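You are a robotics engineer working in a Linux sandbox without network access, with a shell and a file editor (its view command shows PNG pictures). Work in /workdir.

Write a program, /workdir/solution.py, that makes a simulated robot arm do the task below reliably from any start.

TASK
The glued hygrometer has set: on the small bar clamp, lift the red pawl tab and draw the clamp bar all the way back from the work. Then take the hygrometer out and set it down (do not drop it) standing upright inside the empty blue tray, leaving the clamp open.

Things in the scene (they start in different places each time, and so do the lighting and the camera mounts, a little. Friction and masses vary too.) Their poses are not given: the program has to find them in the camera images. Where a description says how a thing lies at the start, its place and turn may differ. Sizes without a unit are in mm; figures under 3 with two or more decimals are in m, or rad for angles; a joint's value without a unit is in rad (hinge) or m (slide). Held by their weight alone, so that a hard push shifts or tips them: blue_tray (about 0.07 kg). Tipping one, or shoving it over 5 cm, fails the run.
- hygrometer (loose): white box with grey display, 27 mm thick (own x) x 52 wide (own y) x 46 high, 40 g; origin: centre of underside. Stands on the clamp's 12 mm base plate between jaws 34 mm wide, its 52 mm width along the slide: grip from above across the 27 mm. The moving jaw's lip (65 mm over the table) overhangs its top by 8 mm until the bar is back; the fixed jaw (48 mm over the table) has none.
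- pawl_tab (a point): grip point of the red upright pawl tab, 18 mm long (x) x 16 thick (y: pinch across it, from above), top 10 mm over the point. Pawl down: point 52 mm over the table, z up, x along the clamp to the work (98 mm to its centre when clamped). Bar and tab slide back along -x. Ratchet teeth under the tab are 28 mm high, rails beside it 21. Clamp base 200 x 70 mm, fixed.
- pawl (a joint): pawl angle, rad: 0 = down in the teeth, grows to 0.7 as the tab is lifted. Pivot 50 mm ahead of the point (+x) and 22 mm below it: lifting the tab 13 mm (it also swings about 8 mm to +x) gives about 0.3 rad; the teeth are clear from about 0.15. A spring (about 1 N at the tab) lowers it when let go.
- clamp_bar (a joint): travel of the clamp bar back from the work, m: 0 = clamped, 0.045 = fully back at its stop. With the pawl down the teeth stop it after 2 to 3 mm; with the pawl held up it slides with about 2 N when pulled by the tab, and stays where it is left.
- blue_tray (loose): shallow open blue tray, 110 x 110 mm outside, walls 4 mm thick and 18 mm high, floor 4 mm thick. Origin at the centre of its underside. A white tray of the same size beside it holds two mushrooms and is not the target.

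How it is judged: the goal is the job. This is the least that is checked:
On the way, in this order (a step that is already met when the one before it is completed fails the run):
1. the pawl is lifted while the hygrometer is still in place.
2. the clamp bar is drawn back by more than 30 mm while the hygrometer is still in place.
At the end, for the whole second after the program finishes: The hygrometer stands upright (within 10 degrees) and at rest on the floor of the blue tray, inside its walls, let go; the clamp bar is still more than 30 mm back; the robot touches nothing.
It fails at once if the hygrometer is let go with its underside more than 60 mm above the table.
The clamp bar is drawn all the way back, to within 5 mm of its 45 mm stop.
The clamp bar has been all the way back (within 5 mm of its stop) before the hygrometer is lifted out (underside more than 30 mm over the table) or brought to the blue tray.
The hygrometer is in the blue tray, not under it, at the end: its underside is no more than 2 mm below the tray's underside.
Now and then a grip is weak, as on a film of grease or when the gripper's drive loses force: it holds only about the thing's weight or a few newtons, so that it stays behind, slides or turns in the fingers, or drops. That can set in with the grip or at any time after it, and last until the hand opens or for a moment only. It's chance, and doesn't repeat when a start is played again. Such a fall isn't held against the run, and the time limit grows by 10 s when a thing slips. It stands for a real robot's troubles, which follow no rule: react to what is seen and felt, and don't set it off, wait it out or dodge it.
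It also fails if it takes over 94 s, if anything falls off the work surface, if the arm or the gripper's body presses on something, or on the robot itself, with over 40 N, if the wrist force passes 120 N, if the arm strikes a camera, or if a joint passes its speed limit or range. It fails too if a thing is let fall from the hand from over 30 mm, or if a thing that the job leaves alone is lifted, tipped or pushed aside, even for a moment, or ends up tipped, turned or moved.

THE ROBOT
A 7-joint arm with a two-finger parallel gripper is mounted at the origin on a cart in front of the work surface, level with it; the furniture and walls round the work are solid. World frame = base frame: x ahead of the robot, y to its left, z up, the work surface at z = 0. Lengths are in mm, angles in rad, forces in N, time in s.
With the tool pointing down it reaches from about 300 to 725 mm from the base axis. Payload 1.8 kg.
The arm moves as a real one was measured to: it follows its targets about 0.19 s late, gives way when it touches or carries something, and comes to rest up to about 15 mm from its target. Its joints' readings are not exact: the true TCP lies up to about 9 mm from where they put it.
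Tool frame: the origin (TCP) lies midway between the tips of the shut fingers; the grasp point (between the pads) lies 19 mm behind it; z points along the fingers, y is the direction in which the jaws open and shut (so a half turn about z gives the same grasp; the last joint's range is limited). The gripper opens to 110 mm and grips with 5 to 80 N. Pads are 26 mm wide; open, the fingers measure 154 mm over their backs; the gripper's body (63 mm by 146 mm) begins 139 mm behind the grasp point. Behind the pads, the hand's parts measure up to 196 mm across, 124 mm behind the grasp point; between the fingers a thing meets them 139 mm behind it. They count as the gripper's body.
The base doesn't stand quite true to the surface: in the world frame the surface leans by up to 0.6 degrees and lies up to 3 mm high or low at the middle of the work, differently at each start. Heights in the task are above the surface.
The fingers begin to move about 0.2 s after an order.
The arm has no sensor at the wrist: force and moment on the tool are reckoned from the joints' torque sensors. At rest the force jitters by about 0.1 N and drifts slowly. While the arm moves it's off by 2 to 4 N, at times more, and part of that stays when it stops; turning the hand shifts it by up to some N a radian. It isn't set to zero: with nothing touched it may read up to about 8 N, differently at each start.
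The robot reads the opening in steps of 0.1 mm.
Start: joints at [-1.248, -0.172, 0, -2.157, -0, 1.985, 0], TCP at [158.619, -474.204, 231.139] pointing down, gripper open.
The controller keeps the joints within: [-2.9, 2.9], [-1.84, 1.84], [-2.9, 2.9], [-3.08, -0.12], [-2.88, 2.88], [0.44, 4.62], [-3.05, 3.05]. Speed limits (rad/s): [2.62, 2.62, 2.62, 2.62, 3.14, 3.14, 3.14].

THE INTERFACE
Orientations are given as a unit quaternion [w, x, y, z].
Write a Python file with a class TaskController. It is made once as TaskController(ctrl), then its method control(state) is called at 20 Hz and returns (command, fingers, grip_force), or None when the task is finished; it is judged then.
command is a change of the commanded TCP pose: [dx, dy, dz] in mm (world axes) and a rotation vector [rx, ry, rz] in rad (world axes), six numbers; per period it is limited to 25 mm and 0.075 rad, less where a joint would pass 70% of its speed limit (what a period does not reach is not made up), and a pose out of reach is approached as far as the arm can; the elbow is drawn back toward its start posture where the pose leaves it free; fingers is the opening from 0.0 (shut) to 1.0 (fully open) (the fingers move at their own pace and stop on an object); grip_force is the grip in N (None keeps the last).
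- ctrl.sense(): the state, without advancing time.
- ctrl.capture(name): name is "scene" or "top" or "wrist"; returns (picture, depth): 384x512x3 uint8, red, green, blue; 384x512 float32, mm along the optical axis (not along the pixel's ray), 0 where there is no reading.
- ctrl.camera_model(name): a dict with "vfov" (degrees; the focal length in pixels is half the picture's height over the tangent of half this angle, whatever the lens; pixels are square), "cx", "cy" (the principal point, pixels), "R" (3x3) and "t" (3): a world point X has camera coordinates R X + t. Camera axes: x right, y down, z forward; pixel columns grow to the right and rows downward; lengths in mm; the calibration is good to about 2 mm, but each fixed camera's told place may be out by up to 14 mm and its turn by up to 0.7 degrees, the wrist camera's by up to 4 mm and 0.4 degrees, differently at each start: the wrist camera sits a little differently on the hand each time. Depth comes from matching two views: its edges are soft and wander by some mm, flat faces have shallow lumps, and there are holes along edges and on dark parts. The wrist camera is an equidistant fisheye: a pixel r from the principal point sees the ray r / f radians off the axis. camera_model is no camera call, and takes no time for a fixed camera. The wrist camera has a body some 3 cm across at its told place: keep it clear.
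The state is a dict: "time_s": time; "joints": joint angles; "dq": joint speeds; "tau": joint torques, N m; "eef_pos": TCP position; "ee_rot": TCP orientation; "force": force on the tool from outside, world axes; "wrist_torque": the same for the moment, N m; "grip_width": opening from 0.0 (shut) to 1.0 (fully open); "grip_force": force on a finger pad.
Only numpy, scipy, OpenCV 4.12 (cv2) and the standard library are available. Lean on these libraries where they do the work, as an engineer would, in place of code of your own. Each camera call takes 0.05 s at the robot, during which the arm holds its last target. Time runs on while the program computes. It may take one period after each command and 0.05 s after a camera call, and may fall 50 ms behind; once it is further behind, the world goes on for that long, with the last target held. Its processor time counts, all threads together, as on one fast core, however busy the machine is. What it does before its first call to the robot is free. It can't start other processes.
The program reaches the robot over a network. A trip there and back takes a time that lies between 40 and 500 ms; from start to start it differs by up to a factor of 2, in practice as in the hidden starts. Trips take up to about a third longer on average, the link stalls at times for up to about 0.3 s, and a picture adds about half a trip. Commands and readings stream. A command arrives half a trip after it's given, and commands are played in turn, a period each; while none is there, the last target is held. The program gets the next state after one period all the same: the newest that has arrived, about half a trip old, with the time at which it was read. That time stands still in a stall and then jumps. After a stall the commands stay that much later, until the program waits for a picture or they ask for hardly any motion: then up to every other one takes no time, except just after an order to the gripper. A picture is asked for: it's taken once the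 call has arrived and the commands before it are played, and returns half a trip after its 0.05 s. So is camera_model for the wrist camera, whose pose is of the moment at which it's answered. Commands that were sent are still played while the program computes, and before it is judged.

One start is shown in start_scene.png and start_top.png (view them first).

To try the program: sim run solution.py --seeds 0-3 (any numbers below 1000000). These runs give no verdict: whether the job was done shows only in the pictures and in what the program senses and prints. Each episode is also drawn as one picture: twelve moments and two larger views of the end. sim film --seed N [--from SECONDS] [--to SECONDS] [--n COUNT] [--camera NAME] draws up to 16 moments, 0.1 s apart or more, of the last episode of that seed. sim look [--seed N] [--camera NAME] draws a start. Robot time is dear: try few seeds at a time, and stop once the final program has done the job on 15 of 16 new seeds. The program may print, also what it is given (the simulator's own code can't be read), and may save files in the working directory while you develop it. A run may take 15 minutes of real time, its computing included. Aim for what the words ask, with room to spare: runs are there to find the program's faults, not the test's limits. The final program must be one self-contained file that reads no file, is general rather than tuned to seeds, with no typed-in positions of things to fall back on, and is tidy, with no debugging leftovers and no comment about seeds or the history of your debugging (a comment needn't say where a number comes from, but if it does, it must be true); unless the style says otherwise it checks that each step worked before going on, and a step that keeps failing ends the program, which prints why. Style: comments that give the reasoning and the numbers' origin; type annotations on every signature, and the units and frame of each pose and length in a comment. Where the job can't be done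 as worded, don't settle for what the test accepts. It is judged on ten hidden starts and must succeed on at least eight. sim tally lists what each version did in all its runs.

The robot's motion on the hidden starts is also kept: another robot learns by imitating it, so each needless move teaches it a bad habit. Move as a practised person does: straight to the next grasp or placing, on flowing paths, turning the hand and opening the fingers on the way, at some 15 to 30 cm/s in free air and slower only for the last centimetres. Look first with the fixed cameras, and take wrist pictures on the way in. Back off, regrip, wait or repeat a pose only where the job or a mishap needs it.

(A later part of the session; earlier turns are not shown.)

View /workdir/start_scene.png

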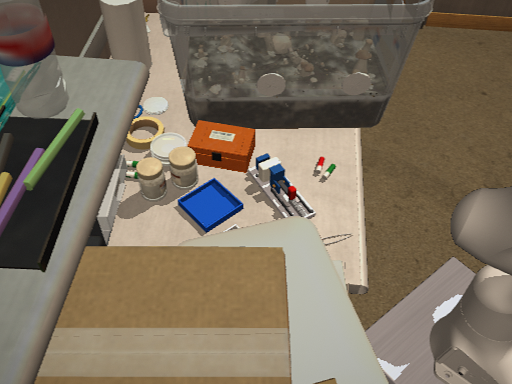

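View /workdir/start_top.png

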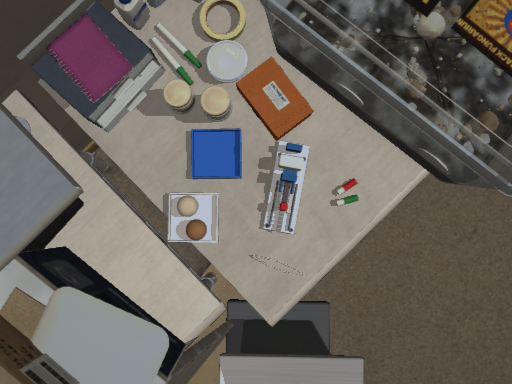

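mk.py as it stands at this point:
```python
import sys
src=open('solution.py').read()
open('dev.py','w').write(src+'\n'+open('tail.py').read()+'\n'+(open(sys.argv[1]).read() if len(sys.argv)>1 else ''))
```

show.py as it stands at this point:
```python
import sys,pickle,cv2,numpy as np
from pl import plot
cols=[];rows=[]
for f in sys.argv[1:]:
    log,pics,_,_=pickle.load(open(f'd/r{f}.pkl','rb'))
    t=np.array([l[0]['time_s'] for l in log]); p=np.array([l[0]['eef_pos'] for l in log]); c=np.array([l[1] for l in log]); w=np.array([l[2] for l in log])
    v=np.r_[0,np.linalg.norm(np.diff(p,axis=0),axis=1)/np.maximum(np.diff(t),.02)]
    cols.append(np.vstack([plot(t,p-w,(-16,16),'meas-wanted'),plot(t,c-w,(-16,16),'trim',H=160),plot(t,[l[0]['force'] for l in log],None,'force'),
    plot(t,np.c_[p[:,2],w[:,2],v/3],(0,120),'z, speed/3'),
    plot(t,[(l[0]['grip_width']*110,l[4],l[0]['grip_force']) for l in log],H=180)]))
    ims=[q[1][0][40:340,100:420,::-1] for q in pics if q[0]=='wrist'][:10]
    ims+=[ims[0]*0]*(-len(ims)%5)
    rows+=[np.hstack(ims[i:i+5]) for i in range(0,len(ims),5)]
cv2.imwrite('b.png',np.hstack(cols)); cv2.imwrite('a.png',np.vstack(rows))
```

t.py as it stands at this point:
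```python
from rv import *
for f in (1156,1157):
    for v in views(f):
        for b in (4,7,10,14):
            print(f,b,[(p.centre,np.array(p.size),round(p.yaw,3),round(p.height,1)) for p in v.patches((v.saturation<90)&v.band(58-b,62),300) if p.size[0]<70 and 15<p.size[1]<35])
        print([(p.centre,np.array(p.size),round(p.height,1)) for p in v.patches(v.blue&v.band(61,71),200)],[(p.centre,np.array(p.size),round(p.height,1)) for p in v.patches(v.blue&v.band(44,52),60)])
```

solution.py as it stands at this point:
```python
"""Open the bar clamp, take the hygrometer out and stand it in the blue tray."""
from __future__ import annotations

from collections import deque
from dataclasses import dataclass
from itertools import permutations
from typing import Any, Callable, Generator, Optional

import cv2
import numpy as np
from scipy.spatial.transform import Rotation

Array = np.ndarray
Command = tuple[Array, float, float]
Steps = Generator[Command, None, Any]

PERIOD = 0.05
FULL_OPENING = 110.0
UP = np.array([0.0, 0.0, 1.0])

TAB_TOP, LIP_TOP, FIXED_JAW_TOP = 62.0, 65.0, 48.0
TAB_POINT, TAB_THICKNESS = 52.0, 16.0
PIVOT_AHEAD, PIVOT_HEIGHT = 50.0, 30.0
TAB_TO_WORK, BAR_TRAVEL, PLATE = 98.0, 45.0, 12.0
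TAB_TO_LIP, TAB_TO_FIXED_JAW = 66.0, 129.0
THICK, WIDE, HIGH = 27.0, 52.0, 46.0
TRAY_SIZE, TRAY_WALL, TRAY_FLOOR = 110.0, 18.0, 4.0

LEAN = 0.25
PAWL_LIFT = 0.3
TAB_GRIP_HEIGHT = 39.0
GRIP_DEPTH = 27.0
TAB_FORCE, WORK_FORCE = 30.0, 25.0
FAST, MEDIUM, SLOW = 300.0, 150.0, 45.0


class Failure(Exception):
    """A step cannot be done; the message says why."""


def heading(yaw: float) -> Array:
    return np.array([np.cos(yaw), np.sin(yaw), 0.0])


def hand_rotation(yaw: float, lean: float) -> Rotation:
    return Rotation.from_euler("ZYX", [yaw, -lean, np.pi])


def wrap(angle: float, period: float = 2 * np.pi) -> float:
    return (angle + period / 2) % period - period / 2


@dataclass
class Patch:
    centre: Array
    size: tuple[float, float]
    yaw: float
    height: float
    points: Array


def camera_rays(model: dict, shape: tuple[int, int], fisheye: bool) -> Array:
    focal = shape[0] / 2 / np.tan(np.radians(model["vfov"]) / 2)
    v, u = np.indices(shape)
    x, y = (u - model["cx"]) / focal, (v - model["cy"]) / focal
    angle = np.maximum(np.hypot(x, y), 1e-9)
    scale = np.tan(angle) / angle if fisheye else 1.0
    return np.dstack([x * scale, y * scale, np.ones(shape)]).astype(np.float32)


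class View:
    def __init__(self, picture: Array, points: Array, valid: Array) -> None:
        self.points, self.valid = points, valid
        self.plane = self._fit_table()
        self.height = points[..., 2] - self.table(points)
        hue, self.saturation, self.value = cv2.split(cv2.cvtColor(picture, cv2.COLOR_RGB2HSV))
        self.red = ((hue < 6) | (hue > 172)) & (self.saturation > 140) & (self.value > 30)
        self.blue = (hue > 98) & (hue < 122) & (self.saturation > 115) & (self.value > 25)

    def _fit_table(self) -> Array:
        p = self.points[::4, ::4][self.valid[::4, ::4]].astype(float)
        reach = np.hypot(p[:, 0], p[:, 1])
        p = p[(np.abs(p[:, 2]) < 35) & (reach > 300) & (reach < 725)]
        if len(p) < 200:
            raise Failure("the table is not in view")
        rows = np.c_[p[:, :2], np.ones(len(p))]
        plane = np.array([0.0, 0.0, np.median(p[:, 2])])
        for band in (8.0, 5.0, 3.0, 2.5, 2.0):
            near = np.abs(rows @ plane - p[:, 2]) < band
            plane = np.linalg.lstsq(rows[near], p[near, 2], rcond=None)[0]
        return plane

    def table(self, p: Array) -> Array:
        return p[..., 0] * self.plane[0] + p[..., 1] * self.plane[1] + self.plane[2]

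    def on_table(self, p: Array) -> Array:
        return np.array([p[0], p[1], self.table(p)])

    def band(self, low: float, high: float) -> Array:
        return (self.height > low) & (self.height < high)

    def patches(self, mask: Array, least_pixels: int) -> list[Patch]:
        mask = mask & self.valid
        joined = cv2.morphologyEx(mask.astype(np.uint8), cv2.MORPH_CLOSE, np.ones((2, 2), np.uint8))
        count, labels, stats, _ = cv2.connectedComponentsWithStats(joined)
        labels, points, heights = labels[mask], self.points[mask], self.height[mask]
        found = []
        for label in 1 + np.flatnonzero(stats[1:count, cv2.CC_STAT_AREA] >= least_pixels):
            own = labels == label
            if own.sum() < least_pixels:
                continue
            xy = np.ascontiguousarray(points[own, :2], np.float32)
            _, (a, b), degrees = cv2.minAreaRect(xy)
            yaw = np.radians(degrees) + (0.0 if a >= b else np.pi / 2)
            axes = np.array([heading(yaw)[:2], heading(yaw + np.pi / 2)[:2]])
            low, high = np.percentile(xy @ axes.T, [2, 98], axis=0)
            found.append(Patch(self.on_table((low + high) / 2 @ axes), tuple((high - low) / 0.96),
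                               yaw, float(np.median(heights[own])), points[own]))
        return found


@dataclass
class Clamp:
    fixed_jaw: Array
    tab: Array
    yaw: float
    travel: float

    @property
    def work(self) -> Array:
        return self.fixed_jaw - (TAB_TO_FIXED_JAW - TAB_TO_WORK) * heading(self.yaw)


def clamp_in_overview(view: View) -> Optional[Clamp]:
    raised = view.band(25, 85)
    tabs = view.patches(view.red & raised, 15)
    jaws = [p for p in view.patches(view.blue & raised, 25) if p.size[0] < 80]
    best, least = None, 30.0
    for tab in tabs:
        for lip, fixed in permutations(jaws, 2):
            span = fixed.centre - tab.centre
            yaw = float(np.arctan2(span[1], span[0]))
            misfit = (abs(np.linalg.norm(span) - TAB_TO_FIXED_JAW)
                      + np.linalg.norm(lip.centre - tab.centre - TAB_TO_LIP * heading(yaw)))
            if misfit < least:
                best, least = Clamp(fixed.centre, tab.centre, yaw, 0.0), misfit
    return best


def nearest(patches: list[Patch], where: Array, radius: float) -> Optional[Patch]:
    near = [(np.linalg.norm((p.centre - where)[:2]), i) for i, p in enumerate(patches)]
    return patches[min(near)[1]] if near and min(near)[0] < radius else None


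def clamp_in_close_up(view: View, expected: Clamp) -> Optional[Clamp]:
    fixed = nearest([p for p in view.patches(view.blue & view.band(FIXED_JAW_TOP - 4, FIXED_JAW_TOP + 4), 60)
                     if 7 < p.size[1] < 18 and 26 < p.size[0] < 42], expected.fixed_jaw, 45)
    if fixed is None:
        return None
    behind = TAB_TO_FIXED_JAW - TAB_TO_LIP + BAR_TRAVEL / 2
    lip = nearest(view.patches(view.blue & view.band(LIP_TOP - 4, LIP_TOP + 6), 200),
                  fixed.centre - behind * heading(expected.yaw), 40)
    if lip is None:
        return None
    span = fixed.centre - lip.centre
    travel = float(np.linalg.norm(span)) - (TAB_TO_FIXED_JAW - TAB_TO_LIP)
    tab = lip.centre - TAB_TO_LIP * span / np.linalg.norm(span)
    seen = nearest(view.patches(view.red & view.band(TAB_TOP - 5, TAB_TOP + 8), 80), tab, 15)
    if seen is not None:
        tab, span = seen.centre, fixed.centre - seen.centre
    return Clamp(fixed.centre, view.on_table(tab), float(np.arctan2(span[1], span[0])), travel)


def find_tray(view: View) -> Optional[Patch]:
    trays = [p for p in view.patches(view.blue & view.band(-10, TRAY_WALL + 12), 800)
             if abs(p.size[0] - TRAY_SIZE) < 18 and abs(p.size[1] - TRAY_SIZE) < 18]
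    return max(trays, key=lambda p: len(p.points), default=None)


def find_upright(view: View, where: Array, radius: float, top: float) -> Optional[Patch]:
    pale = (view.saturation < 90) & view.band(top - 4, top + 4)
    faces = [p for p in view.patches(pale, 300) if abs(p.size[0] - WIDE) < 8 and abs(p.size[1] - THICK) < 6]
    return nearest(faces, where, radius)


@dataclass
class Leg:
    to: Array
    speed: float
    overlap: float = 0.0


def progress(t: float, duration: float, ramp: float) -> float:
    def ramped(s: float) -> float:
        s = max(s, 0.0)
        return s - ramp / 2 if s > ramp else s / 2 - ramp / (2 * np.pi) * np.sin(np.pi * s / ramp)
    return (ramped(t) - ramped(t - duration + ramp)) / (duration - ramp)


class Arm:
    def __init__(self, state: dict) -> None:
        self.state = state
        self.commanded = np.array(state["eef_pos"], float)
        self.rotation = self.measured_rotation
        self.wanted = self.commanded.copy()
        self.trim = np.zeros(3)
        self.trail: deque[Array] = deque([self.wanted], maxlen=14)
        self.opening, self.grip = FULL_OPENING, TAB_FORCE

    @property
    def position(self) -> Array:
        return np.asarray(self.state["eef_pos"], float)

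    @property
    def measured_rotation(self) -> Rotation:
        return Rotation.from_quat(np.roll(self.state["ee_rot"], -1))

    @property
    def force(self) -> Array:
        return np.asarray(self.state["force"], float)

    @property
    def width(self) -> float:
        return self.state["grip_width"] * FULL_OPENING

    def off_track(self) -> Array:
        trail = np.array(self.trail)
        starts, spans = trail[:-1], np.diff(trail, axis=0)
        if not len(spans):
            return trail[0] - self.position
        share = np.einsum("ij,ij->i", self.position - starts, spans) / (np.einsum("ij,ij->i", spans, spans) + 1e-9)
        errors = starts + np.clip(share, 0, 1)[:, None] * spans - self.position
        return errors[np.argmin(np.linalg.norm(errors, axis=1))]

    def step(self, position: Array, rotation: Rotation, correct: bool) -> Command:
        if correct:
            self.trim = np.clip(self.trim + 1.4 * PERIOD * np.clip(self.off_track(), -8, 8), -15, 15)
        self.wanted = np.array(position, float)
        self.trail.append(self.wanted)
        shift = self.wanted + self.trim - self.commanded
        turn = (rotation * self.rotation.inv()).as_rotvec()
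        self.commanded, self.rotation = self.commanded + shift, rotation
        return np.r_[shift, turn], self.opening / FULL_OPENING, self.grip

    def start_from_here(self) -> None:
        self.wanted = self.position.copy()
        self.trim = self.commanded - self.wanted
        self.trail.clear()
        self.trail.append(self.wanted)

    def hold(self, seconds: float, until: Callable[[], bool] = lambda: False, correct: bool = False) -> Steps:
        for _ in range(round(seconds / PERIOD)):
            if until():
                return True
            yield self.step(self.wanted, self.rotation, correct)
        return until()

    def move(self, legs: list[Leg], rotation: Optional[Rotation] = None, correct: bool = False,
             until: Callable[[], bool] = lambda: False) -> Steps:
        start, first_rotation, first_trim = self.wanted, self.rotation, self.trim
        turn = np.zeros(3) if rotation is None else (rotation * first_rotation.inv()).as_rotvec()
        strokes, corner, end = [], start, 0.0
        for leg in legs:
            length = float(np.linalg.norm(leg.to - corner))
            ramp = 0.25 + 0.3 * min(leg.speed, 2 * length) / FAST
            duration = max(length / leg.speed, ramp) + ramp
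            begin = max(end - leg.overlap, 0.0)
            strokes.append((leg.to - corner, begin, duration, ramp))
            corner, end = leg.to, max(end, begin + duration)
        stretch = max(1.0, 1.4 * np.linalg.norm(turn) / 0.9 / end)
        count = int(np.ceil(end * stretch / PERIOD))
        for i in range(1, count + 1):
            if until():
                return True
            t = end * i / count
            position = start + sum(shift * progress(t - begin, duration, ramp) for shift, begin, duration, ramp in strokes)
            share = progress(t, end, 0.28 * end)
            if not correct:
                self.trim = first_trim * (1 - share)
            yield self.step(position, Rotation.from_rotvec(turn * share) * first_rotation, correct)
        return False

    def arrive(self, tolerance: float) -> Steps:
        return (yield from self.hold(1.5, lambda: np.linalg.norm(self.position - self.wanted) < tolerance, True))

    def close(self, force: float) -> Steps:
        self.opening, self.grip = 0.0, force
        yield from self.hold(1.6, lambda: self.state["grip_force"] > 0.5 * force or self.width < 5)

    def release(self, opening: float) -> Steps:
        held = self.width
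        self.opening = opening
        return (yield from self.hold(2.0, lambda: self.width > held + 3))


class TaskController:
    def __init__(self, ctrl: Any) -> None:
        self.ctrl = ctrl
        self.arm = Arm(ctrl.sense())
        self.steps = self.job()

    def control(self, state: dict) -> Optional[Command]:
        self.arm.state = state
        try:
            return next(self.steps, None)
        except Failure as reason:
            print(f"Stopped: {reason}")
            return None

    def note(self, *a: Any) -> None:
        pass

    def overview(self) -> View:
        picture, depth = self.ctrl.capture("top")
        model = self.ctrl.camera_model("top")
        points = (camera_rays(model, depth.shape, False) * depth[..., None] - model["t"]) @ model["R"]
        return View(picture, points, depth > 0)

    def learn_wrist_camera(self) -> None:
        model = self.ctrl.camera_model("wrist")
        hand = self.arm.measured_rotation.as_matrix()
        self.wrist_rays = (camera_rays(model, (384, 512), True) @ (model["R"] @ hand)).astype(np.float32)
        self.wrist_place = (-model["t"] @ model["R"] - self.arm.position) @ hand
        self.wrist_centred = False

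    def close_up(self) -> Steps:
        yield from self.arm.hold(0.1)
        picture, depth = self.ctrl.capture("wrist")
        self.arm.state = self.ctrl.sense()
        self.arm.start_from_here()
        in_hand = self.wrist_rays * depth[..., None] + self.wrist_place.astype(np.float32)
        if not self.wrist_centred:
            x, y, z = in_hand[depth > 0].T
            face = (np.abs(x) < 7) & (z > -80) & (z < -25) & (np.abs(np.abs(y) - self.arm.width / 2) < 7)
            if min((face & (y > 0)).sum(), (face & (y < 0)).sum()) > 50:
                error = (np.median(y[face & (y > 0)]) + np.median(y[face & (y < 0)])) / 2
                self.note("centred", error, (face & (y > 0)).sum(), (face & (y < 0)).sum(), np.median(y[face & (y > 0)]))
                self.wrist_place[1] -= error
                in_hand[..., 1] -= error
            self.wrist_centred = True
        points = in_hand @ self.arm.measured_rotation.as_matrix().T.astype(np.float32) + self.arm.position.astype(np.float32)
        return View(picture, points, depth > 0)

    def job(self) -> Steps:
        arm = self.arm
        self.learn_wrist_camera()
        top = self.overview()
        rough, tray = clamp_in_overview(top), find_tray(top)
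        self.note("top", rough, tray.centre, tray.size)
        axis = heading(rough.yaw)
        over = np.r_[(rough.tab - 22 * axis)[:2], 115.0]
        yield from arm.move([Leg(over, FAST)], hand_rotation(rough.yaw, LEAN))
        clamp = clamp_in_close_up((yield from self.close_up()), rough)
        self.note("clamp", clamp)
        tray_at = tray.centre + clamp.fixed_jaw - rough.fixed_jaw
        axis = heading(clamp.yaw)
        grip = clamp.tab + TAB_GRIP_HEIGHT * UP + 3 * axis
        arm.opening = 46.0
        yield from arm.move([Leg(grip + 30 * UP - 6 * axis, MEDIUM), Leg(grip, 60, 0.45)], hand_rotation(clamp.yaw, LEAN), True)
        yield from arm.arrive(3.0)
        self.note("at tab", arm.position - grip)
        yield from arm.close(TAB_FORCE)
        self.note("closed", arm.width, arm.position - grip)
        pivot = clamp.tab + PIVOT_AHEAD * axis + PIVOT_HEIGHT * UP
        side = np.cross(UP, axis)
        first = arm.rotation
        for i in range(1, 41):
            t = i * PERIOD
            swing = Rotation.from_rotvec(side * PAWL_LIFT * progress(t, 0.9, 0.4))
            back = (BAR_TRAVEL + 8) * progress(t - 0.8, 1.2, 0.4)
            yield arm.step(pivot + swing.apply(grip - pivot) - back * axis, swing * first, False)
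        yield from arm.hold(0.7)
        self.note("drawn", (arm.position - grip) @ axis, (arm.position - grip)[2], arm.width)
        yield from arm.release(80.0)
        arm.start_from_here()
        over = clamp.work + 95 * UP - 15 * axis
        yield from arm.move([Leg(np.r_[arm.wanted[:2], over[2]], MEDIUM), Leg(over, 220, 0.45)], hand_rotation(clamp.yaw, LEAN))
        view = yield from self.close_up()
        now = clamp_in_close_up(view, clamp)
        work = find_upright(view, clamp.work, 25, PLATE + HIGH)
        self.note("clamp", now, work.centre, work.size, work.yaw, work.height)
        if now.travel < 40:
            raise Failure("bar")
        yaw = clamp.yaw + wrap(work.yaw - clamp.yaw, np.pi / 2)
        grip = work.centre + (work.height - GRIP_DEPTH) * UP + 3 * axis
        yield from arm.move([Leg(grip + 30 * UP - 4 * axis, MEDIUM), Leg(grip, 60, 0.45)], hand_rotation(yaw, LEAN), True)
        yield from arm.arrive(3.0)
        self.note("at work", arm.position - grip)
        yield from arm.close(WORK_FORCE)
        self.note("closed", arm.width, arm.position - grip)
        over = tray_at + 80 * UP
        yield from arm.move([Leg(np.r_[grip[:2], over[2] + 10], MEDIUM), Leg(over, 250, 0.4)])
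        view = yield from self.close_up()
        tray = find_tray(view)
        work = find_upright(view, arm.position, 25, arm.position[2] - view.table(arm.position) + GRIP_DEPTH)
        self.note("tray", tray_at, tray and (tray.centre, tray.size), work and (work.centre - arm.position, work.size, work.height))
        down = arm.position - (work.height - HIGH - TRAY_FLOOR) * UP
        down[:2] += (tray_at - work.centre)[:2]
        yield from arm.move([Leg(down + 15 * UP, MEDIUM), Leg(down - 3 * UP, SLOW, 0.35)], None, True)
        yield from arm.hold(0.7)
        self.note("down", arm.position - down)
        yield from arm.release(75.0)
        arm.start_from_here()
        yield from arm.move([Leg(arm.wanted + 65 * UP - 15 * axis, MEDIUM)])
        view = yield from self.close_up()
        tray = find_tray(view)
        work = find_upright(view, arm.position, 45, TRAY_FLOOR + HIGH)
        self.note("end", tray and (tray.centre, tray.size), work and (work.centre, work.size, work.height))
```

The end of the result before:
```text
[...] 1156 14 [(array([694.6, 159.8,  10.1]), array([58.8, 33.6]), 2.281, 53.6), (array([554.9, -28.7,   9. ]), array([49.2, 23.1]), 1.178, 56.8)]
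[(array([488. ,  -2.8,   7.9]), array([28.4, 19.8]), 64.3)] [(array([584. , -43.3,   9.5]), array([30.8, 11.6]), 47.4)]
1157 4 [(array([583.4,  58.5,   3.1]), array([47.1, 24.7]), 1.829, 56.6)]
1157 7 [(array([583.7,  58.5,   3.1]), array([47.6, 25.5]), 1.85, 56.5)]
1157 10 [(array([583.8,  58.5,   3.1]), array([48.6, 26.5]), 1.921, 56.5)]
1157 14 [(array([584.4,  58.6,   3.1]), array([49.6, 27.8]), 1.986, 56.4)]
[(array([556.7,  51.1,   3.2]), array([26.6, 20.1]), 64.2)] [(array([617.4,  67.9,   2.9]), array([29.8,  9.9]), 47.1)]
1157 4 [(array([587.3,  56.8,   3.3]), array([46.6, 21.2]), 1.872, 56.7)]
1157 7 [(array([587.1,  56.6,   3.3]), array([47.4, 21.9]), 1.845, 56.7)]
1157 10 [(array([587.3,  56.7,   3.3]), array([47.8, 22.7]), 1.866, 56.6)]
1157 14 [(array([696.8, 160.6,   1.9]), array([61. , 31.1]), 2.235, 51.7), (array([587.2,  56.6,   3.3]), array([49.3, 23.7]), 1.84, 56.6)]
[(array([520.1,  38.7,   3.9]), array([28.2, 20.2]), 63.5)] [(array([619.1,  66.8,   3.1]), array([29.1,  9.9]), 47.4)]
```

```bash
cd /workdir; python3 - <<'E'
s=open('solution.py').read()
s=s.replace("abs(p.size[0] - WIDE) < 8 and abs(p.size[1] - THICK) < 6","abs(p.size[0] - WIDE+4) < 6 and abs(p.size[1] - THICK+3) < 6").replace("view.band(top - 4, top + 4)","view.band(top - 7, top + 5)")
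s=s.replace("(BAR_TRAVEL + 8) * progress(t - 0.8, 1.2, 0.4)","(BAR_TRAVEL + 22) * progress(t - 0.7, 1.3, 0.4)")
open('solution.py','w').write(s)
E
python3 mk.py && sim run dev.py --seeds 2-4
```

```text
seed 2: stopped at 17.01 s: the arm or the gripper's body pressed on something with over 40 N (arm wrist1 on flat_packs_c0) (17.01 s)
  peaks (forces smoothed over 0.04 s; joint_speed as a share of its limit): {'wrist_N': 8.61, 'joint_speed': 0.28}
  printed:
    0.00 top Clamp(fixed_jaw=array([571.5, -53.1,  13.1]), tab=array([453. ,   3.7,  14. ]), yaw=-0.447260694001423, travel=0.0) [464.7 214.9  17.6] (105.62943493318619, 105.15212049974305)
    3.56 centred 2.0169048 725 400 57.060444
    3.56 clamp Clamp(fixed_jaw=array([563.9, -57.2,   0.3]), tab=array([447.2,   0.9,  -1.1]), yaw=-0.461869463090485, travel=0.8635946092841849)
    5.39 at tab [-2.8 -0.5 -0.4]
    6.00 closed 14.390588235294118 [1.  0.1 0.8]
    8.69 drawn -40.849024556614054 11.412888577829051 13.872941176470588
    11.14 clamp Clamp(fixed_jaw=array([565.4, -58.6,   0.1]), tab=array([409.9,  20. ,  -2.7]), yaw=-0.46828121482201807, travel=45.2872877572639) [536.8 -42.2  -0.4] (48.48118502703247, 23.575052520518845) 1.1132596588809942 57.414526566086586
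    12.60 at work [-2.1 -1.4  0.9]
    13.27 closed 50.21176470588235 [ 0.9 -2.   1.9]
    15.82 tray [457.1 210.8   4.8] None (array([ -7.5,   2.4, -84.1]), (48.86151861188217, 23.59361772013339), 110.36378214902757)
seed 3: ran (21.77 s)
  peaks (forces smoothed over 0.04 s; joint_speed as a share of its limit): {'wrist_N': 12.85, 'joint_speed': 0.3}
  printed:
    0.00 top Clamp(fixed_jaw=array([636.1, -79.5,   0.3]), tab=array([ 504.2, -100.2,   -0.7]), yaw=0.15582160320322852, travel=0.0) [453.5 197.7  -0.1] (106.6620107342403, 108.14848384128665)
    3.67 centred 1.4434872 709 375 56.357155
    3.67 clamp Clamp(fixed_jaw=array([636.9, -68.5,   4.4]), tab=array([509.4, -90. ,   2.8]), yaw=0.16677909311621528, travel=-0.1753823087666433)
    5.20 at tab [-1.7  1.5  1.2]
    5.91 closed 13.872941176470588 [-0.2  1.8  0.3]
    8.62 drawn -41.8196531444864 10.989647951618899 13.76941176470588
    11.32 clamp Clamp(fixed_jaw=array([639.5, -67.8,   3.9]), tab=array([468.7, -96.2,   2.3]), yaw=0.16486316241877247, travel=44.08332622462933) [607.5 -73.5   3.6] (49.17199951265937, 23.76086107346242) 1.7281951060415186 57.24782395627596
    12.83 at work [-2.3 -0.4  0.8]
    13.53 closed 50.00470588235294 [ 1.  -0.1  2.1]
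    16.42 tray [454.3 208.6   4. ] None (array([ -5.8,  -1.1, -73.8]), (48.2306768793503, 23.337329405390093), 99.95095958129465)
    18.12 down [ 19.2 -20.6  31.3]
    20.30 end (array([460.1, 208.4,  11.7]), (108.80301658929727, 107.82034339916486)) (array([475.8, 191.6,  12. ]), (47.53525022239217, 22.04143901214941), 47.57601900657253)
    log 1264
seed 4: ran (21.63 s)
  peaks (forces smoothed over 0.04 s; joint_speed as a share of its limit): {'wrist_N': 5.03, 'joint_speed': 0.32}
  printed:
    0.00 top Clamp(fixed_jaw=array([607.8, -87.2, -13.1]), tab=array([482.6, -56.9, -11.3]), yaw=-0.23805022998323094, travel=0.0) [596.8 233.8 -10.5] (108.11049543740268, 107.53531428254777)
    3.54 centred 1.1864414 715 390 56.160923
    3.54 clamp Clamp(fixed_jaw=array([628.3, -89.2,   4.9]), tab=array([501.5, -60.9,   4.6]), yaw=-0.2195834243330897, travel=-0.46409608003533265)
    5.26 at tab [-2.1 -0.3 -0.2]
    6.07 closed 13.976470588235292 [ 1.1  1.6 -2. ]
    8.77 drawn -42.02286079379124 8.466919143030246 13.872941176470588
    11.51 clamp Clamp(fixed_jaw=array([630.5, -90.6,   4.4]), tab=array([460.5, -54.6,   3.1]), yaw=-0.20845669693707625, travel=44.69238759044947) [598.2 -84.    4.1] (49.289603435234156, 22.059633384838406) 1.3724235824654014 57.20739106052896
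    12.94 at work [-2.2  0.8  1.5]
    13.62 closed 50.10823529411764 [ 1.1 -0.1  2.6]
    16.46 tray [617.3 231.9   7.5] None (array([ -6.9,  -0.2, -81.9]), (48.52988786907151, 23.804636651424005), 107.40850454382695)
    18.21 down [-2.9 -3.1 -0.1]
    20.20 end (array([610.3, 228.9,   7.3]), (106.56405316653031, 108.8102978411276)) (array([613.2, 226.4,   7.4]), (47.37899789600206, 22.298374090912297), 48.18318843334723)
    log 1262
seed 2 drawn, picture: /workdir/pics/film_13_2.png
seed 3 drawn, picture: /workdir/pics/film_13_3.png
seed 4 drawn, picture: /workdir/pics/film_13_4.png
3 run
```

View /workdir/pics/film_13_2.png

```bash
cd /workdir; python3 show.py 1264 1262; cat > fk.py <<'E'
import numpy as np
from scipy.spatial.transform import Rotation as Ro
DH=[(0,333,0),(0,0,-np.pi/2),(0,316,np.pi/2),(82.5,0,np.pi/2),(-82.5,384,-np.pi/2),(0,0,np.pi/2),(88,0,np.pi/2)]
def frames(q):
    T=np.eye(4);o=[]
    for (a,d,al),t in zip(DH,q):
        ca,sa,c,s=np.cos(al),np.sin(al),np.cos(t),np.sin(t)
        T=T@np.array([[c,-s,0,a],[s*ca,c*ca,-sa,-sa*d],[s*sa,c*sa,ca,ca*d],[0,0,0,1]]);o.append(T)
    return o
E
cat > t.py <<'E'
import pickle
from fk import *
np.set_printoptions(precision=2,suppress=True)
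log=pickle.load(open('d/r1264.pkl','rb'))[0]
for l in log[::12]:
    s=l[0];F=frames(s['joints']);T=F[6]
    print(round(s['time_s'],1),s['joints'],T[:3,:3].T@(s['eef_pos']-T[:3,3]),(Ro.from_matrix(T[:3,:3]).inv()*Ro.from_quat(s['ee_rot'],scalar_first=True)).as_rotvec(),F[4][:3,3],s['force'])
E
python3 t.py
```

View /workdir/b.png

View /workdir/a.png

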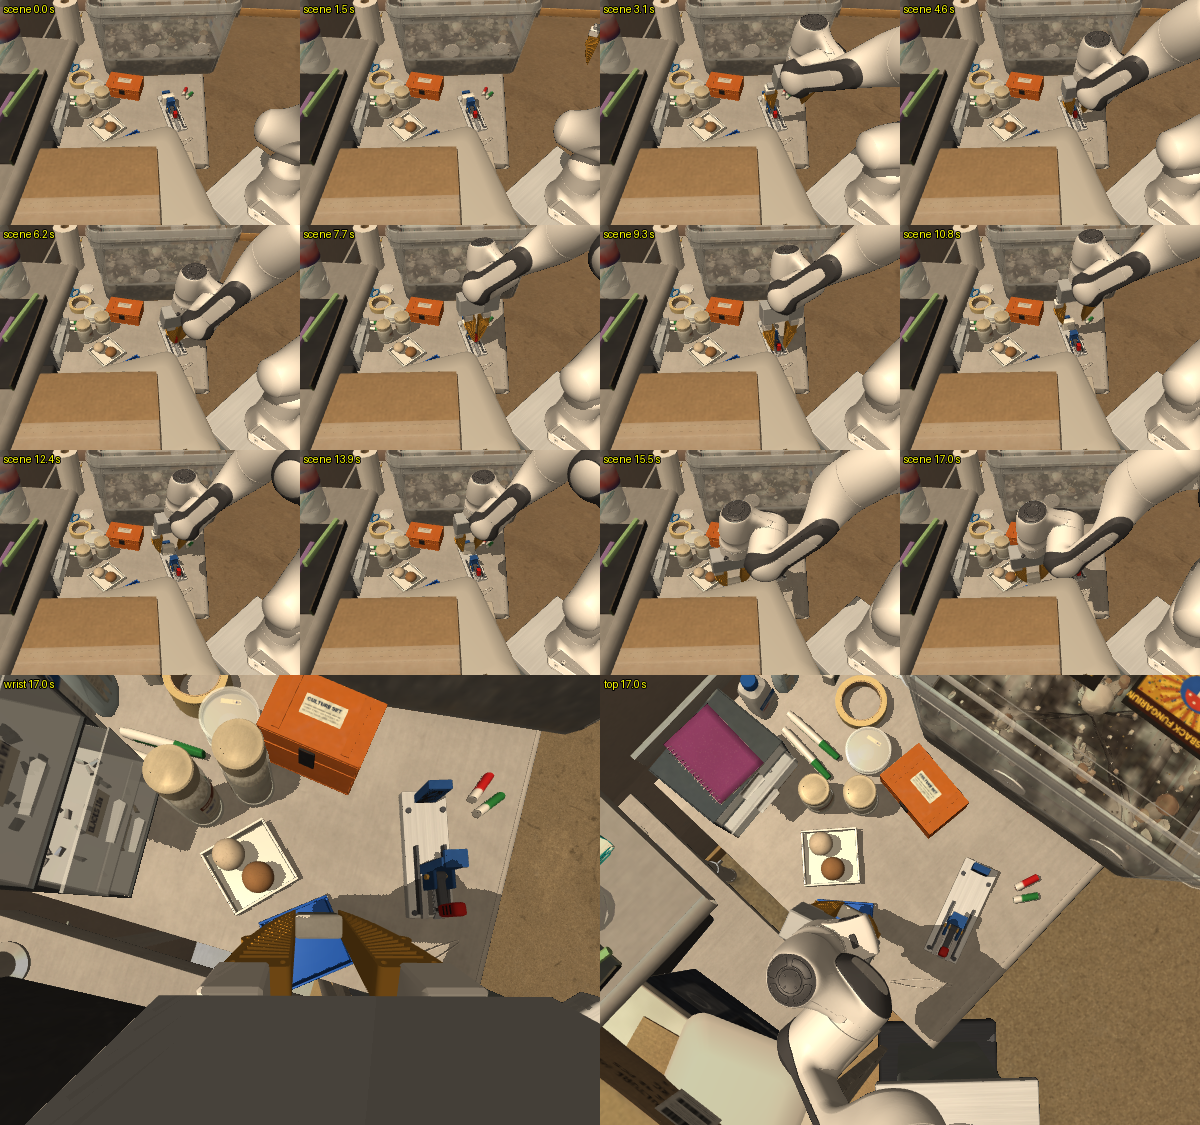

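```text
0.0 [-1.25 -0.17  0.   -2.16  0.    1.99  0.  ] [  0.   -0.  348.3] [ 0.  0. -0.] [ 130.78 -390.58  580.12] [1.5  0.75 1.62]
1.3 [-1.25 -0.17  0.   -2.16  0.    1.99 -0.  ] [  0.   -0.  348.3] [ 0.  0. -0.] [ 130.92 -390.54  580.11] [1.39 0.84 1.58]
1.9 [-1.13 -0.27  0.07 -2.33  0.05  2.07 -0.11] [  0.   -0.  348.3] [ 0.  0. -0.] [ 183.81 -324.35  552.52] [-0.02 -0.55  0.34]
2.5 [-0.85 -0.41  0.15 -2.59  0.17  2.28 -0.36] [  0.   -0.  348.3] [ 0.  0. -0.] [ 243.24 -196.76  501.8 ] [-0.41 -0.59  1.09]
3.7 [-0.46 -0.24  0.22 -2.62  0.27  2.59 -0.6 ] [  0.   -0.  348.3] [0. 0. 0.] [320.51 -75.7  436.29] [-2.11 -0.19 -0.55]
4.3 [-0.45 -0.24  0.21 -2.62  0.27  2.59 -0.6 ] [  0.   -0.  348.3] [0. 0. 0.] [320.79 -75.61 435.78] [-1.98  0.35  0.42]
4.9 [-0.39 -0.04  0.2  -2.59  0.27  2.76 -0.6 ] [  0.   -0.  348.3] [0. 0. 0.] [346.06 -66.22 379.95] [-1.18  0.53  0.02]
5.5 [-0.36  0.02  0.17 -2.57  0.27  2.8  -0.6 ] [  0.   -0.  348.3] [0. 0. 0.] [352.65 -67.83 363.1 ] [0.01 0.57 0.1 ]
6.1 [-0.32  0.02  0.14 -2.57  0.27  2.8  -0.6 ] [  0.   -0.  348.3] [0. 0. 0.] [353.33 -66.59 363.83] [-2.92  4.28  3.7 ]
6.7 [-0.3   0.02  0.11 -2.55  0.2   2.76 -0.54] [  0.   -0.  348.3] [0. 0. 0.] [360.2  -68.21 368.26] [-0.31  1.3  -0.82]
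7.3 [-0.25  0.15  0.08 -2.25 -0.02  2.37 -0.33] [  0.   -0.  348.3] [0. 0. 0.] [442.14 -76.29 405.5 ] [-2.89 -0.04  0.21]
7.9 [-0.24  0.12  0.06 -2.29 -0.02  2.36 -0.33] [  0.   -0.  348.3] [0. 0. 0.] [431.11 -77.7  405.45] [2.08 2.03 0.53]
8.5 [-0.24  0.05  0.04 -2.39 -0.02  2.4  -0.34] [  0.   -0.  348.3] [ 0.  0. -0.] [400.1  -79.13 404.61] [ 4.22  2.27 -2.58]
9.1 [-0.24  0.05  0.04 -2.39 -0.02  2.4  -0.34] [  0.   -0.  348.3] [ 0.  0. -0.] [400.02 -79.1  404.52] [ 4.13  2.77 -2.37]
9.7 [-0.24  0.04  0.03 -2.41 -0.02  2.4  -0.34] [  0.   -0.  348.3] [ 0.  0. -0.] [395.08 -83.43 403.06] [0.33 0.78 0.3 ]
10.3 [-0.24 -0.04  0.02 -2.43 -0.    2.4  -0.37] [  0.   -0.  348.3] [ 0.  0. -0.] [383.52 -83.56 429.55] [-2.12  0.21 -1.29]
11.5 [-0.19  0.07  0.03 -2.31  0.13  2.61 -0.42] [  0.   -0.  348.3] [0. 0. 0.] [423.62 -66.66 418.92] [-1.31  0.15 -1.  ]
12.1 [-0.19  0.08  0.03 -2.31  0.13  2.62 -0.42] [  0.   -0.  348.3] [0. 0. 0.] [424.74 -66.18 415.42] [-1.5  -0.16  0.4 ]
12.7 [-0.17  0.24  0.04 -2.27  0.13  2.73 -0.42] [  0.   -0.  348.3] [0. 0. 0.] [444.59 -61.63 358.74] [-1.19 -1.   -0.05]
13.3 [-0.17  0.26  0.04 -2.26  0.13  2.74 -0.42] [  0.   -0.  348.3] [0. 0. 0.] [447.52 -61.58 355.39] [-1.73  0.86 -0.67]
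13.9 [-0.17  0.26  0.04 -2.26  0.14  2.74 -0.42] [  0.   -0.  348.3] [0. 0. 0.] [447.71 -61.43 355.45] [-1.27  0.96 -0.89]
14.5 [-0.17  0.23  0.04 -2.24  0.14  2.71 -0.42] [  0.   -0.  348.3] [0. 0. 0.] [452.34 -61.98 372.95] [-1.27  1.34 -2.06]
15.1 [-0.07  0.06  0.1  -2.38  0.1   2.67 -0.23] [  0.   -0.  348.3] [0. 0. 0.] [412.23   8.2  403.94] [-0.62 -0.42 -0.18]
15.7 [ 0.07 -0.08  0.23 -2.57  0.    2.71  0.13] [ -0.   -0.  348.3] [ 0. -0.  0.] [339.76 106.3  400.71] [ 1.81 -1.36 -0.47]
16.9 [ 0.17 -0.13  0.29 -2.61 -0.06  2.71  0.35] [ -0.   -0.  348.3] [ 0. -0.  0.] [305.05 153.45 400.49] [-1.76  0.24 -0.62]
17.5 [ 0.18 -0.09  0.24 -2.63 -0.15  2.77  0.41] [ -0.   -0.  348.3] [ 0. -0.  0.] [309.44 140.32 385.26] [-1.07  0.87 -0.87]
18.1 [ 0.2  -0.05  0.2  -2.61 -0.22  2.8   0.46] [ -0.   -0.  348.3] [ 0. -0.  0.] [319.51 134.22 378.28] [-0.52  0.6   0.17]
18.7 [ 0.24 -0.05  0.16 -2.61 -0.22  2.8   0.46] [ -0.   -0.  348.3] [ 0. -0.  0.] [319.6  134.17 378.05] [ 0.64 -0.02 -0.06]
19.3 [ 0.27 -0.05  0.13 -2.61 -0.22  2.8   0.46] [ -0.   -0.  348.3] [ 0. -0.  0.] [319.71 134.06 377.81] [ 0.37 -0.23  0.52]
```

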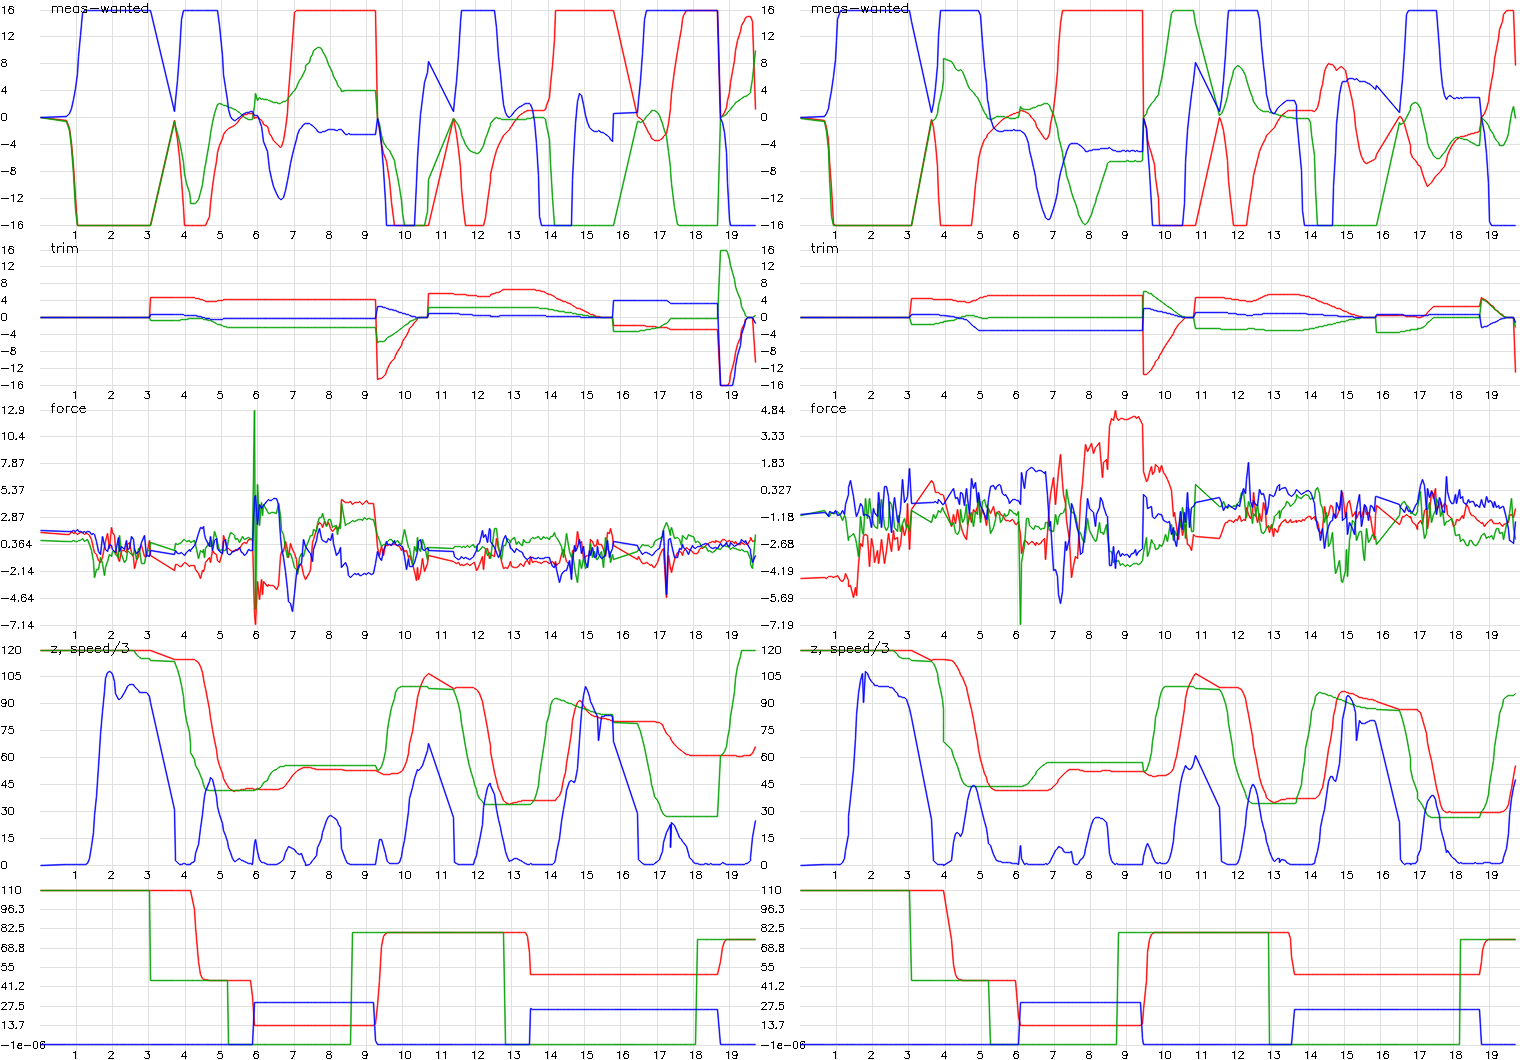

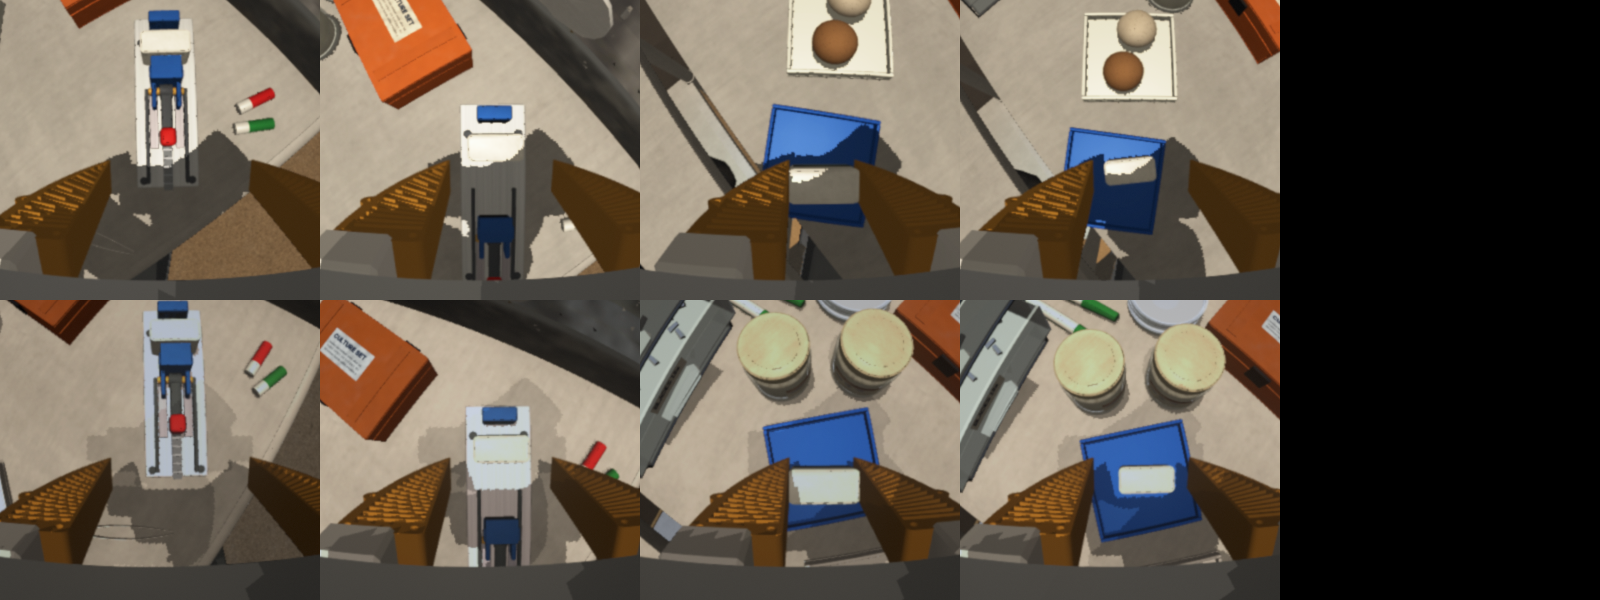

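```bash
cd /workdir; cat > clr.py <<'E'
import pickle,glob,cv2
from fk import *
from solution import *
from scipy.spatial import cKDTree
from scipy.optimize import least_squares
np.set_printoptions(precision=2,suppress=True,linewidth=200)
cnt={}
for f in sorted(glob.glob('d/g*.pkl')):
    o=pickle.load(open(f,'rb')); S=set()
    for n in('top','scene'):
        (im,d),m=o[n]; P=(camera_rays(m,d.shape,False)*d[...,None]-m['t'])@m['R']
        flat=(cv2.dilate(d,np.ones((3,3)))-cv2.erode(d,np.ones((3,3))))<40
        P=P[(d>0)&flat]; P=P[(P[:,2]>75)&(np.hypot(P[:,0],P[:,1])>230)]
        S|=set(map(tuple,np.round(P/12).astype(int)))
    for s in S: cnt[s]=cnt.get(s,0)+1
OB=np.array([k for k,v in cnt.items() if v>=3])*12.
tree=cKDTree(OB)
SP={3:[(0,0,0,70),(0,0,30,60),(-82,95,0,60)],4:[(0,0,-220,60),(0,55,-170,48),(0,80,-110,35),(0,85,-55,40),(0,75,0,55),(0,30,0,55)],5:[(0,0,0,55),(0,0,-10,50),(88,30,0,50),(88,-20,0,50)],
6:[(0,0,70,48),(45,45,82,27),(0,0,130,42),(0,45,165,35),(0,-45,165,35),(0,75,205,25),(0,-75,205,25),(70,-18,127,22)]}
def clear(q):
    F=frames(q); best=(1e9,)
    for k,L in SP.items():
        L=np.array(L,float); c=L[:,:3]@F[k][:3,:3].T+F[k][:3,3]; d,i=tree.query(c); d=d-L[:,3]; j=d.argmin()
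        best=min(best,(round(d[j]),k+1,int(j),tuple(int(x) for x in OB[i[j]])))
    return best
def ik(p,R,q3=0,q0=None):
    b=np.arctan2(p[1],p[0])
    def r(x):
        T=frames(np.r_[x[:2],q3,x[2:]])[6]
        return np.r_[T[:3,3]+348.3*T[:3,2]-p,300*(Ro.from_matrix(T[:3,:3])*R.inv()).as_rotvec()]
    s=least_squares(r,[b,.2,-2.3,0,2.5,b-np.arctan2(*R.as_matrix()[1::-1,0])]); x=s.x
    return np.r_[x[:2],q3,x[2:]] if s.cost<1 else None
if __name__=='__main__':
    for f in (1264,1262,996,997):
        log=pickle.load(open(glob.glob(f'd/?{f}.pkl')[0],'rb'))[0]
        print(f,[(round(l[0]['time_s'],1),)+clear(l[0]['joints'])[:2] for l in log[60::14]])
    print('tray')
    for p in ([450,225],[470,190],[586,320],[600,232]):
        for lean in (0.25,.12,0,-.12):
            print(p,lean,[min(clear(ik(np.r_[p,z],hand_rotation(yaw,lean),q3)) for z in (25,100) for q3 in (0,.25))[:2] for yaw in (-.45,0,.45,.9,1.3)])
    print('work')
    for p,yaw in (([607,-75],.16),([598,-85],-.22),([600,-90],-.45),([590,20],-.13),([555,-28],-.4)):
        print(p,yaw,[min(clear(ik(np.r_[p,z],hand_rotation(yaw,lean))) for z in (30,60,100))[:3] for lean in (.25,.18,.12,0)])
E
python3 clr.py
```

```text
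1264 [(4.3, 94, 7), (5.0, 81, 7), (5.7, 78, 7), (6.4, 79, 7), (7.1, 36, 7), (7.8, 31, 7), (8.5, 55, 7), (9.2, 55, 7), (9.9, 56, 7), (10.6, 57, 7), (11.9, 29, 7), (12.6, 17, 7), (13.3, 13, 7), (14.0, 13, 7), (14.7, 11, 7), (15.4, 113, 5), (16.7, -5, 5), (17.4, -13, 5), (18.1, -9, 5), (18.8, -9, 5), (19.5, -9, 5)]
1262 [(4.0, 142, 5), (4.8, 131, 7), (5.5, 119, 7), (6.2, 119, 7), (6.9, 116, 7), (7.6, 51, 7), (8.3, 79, 7), (9.0, 91, 7), (9.7, 95, 7), (10.4, 97, 7), (11.8, 47, 7), (12.5, 39, 7), (13.2, 33, 7), (13.8, 32, 7), (14.6, 20, 7), (15.3, 97, 7), (16.5, 59, 6), (17.2, 64, 6), (17.9, 70, 5), (18.6, 69, 5), (19.3, 68, 5)]
996 [(3.3, 139, 7), (4.8, 136, 7), (6.2, 137, 7), (6.9, 133, 7), (7.6, 133, 7), (9.1, 131, 7), (9.8, 127, 7), (10.5, 129, 7), (11.2, 130, 7), (11.9, 127, 5), (12.6, 95, 5), (13.9, 95, 5), (14.7, 129, 5), (16.1, 131, 5), (16.8, 121, 5), (17.5, 53, 5), (18.2, 27, 5)]
997 [(3.3, 154, 7), (4.7, 149, 7), (6.1, 149, 7), (6.8, 141, 7), (7.5, 140, 7), (8.8, 140, 7), (9.5, 138, 7), (10.2, 138, 7), (10.9, 138, 7), (11.6, 123, 5), (12.3, 101, 5), (13.8, 101, 5), (14.5, 120, 5), (15.8, 121, 5), (16.5, 106, 5), (17.2, 65, 5), (17.9, 27, 6)]
tray
[450, 225] 0.25 [(-46, 5), (-35, 5), (-38, 5), (-15, 5), (22, 5)]
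[450, 225] 0.12 [(-31, 5), (-30, 5), (-22, 5), (-7, 5), (10, 5)]
[450, 225] 0 [(11, 5), (11, 5), (11, 5), (11, 5), (11, 5)]
[450, 225] -0.12 [(47, 5), (43, 5), (33, 5), (17, 5), (2, 5)]
[470, 190] 0.25 [(-19, 5), (-10, 5), (-8, 5), (22, 5), (59, 5)]
[470, 190] 0.12 [(-2, 5), (1, 5), (10, 5), (25, 5), (42, 5)]
[470, 190] 0 [(37, 5), (37, 5), (37, 5), (37, 5), (37, 5)]
[470, 190] -0.12 [(80, 5), (75, 5), (63, 5), (47, 5), (32, 5)]
[586, 320] 0.25 [(-5, 6), (-9, 6), (19, 6), (45, 5), (28, 5)]
[586, 320] 0.12 [(2, 6), (7, 6), (18, 6), (18, 5), (11, 5)]
[586, 320] 0 [(1, 5), (1, 5), (1, 5), (1, 5), (1, 5)]
[586, 320] -0.12 [(-10, 5), (-17, 5), (-17, 5), (-12, 5), (-5, 5)]
[600, 232] 0.25 [(27, 6), (54, 5), (73, 5), (52, 7), (44, 7)]
[600, 232] 0.12 [(48, 5), (56, 5), (58, 5), (50, 7), (48, 7)]
[600, 232] 0 [(31, 5), (31, 5), (31, 5), (31, 5), (31, 5)]
[600, 232] -0.12 [(41, 5), (31, 5), (22, 5), (15, 5), (13, 5)]
work
[607, -75] 0.16 [(12, 7, 1), (1, 7, 1), (-9, 7, 1), (-22, 7, 1)]
[598, -85] -0.22 [(30, 7, 7), (15, 7, 7), (0, 7, 1), (-20, 7, 1)]
[600, -90] -0.45 [(22, 7, 7), (6, 7, 7), (-8, 7, 7), (-20, 7, 1)]
[590, 20] -0.13 [(96, 7, 1), (80, 7, 1), (67, 7, 1), (42, 7, 1)]
[555, -28] -0.4 [(95, 7, 7), (80, 7, 7), (68, 7, 7), (44, 7, 7)]
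```

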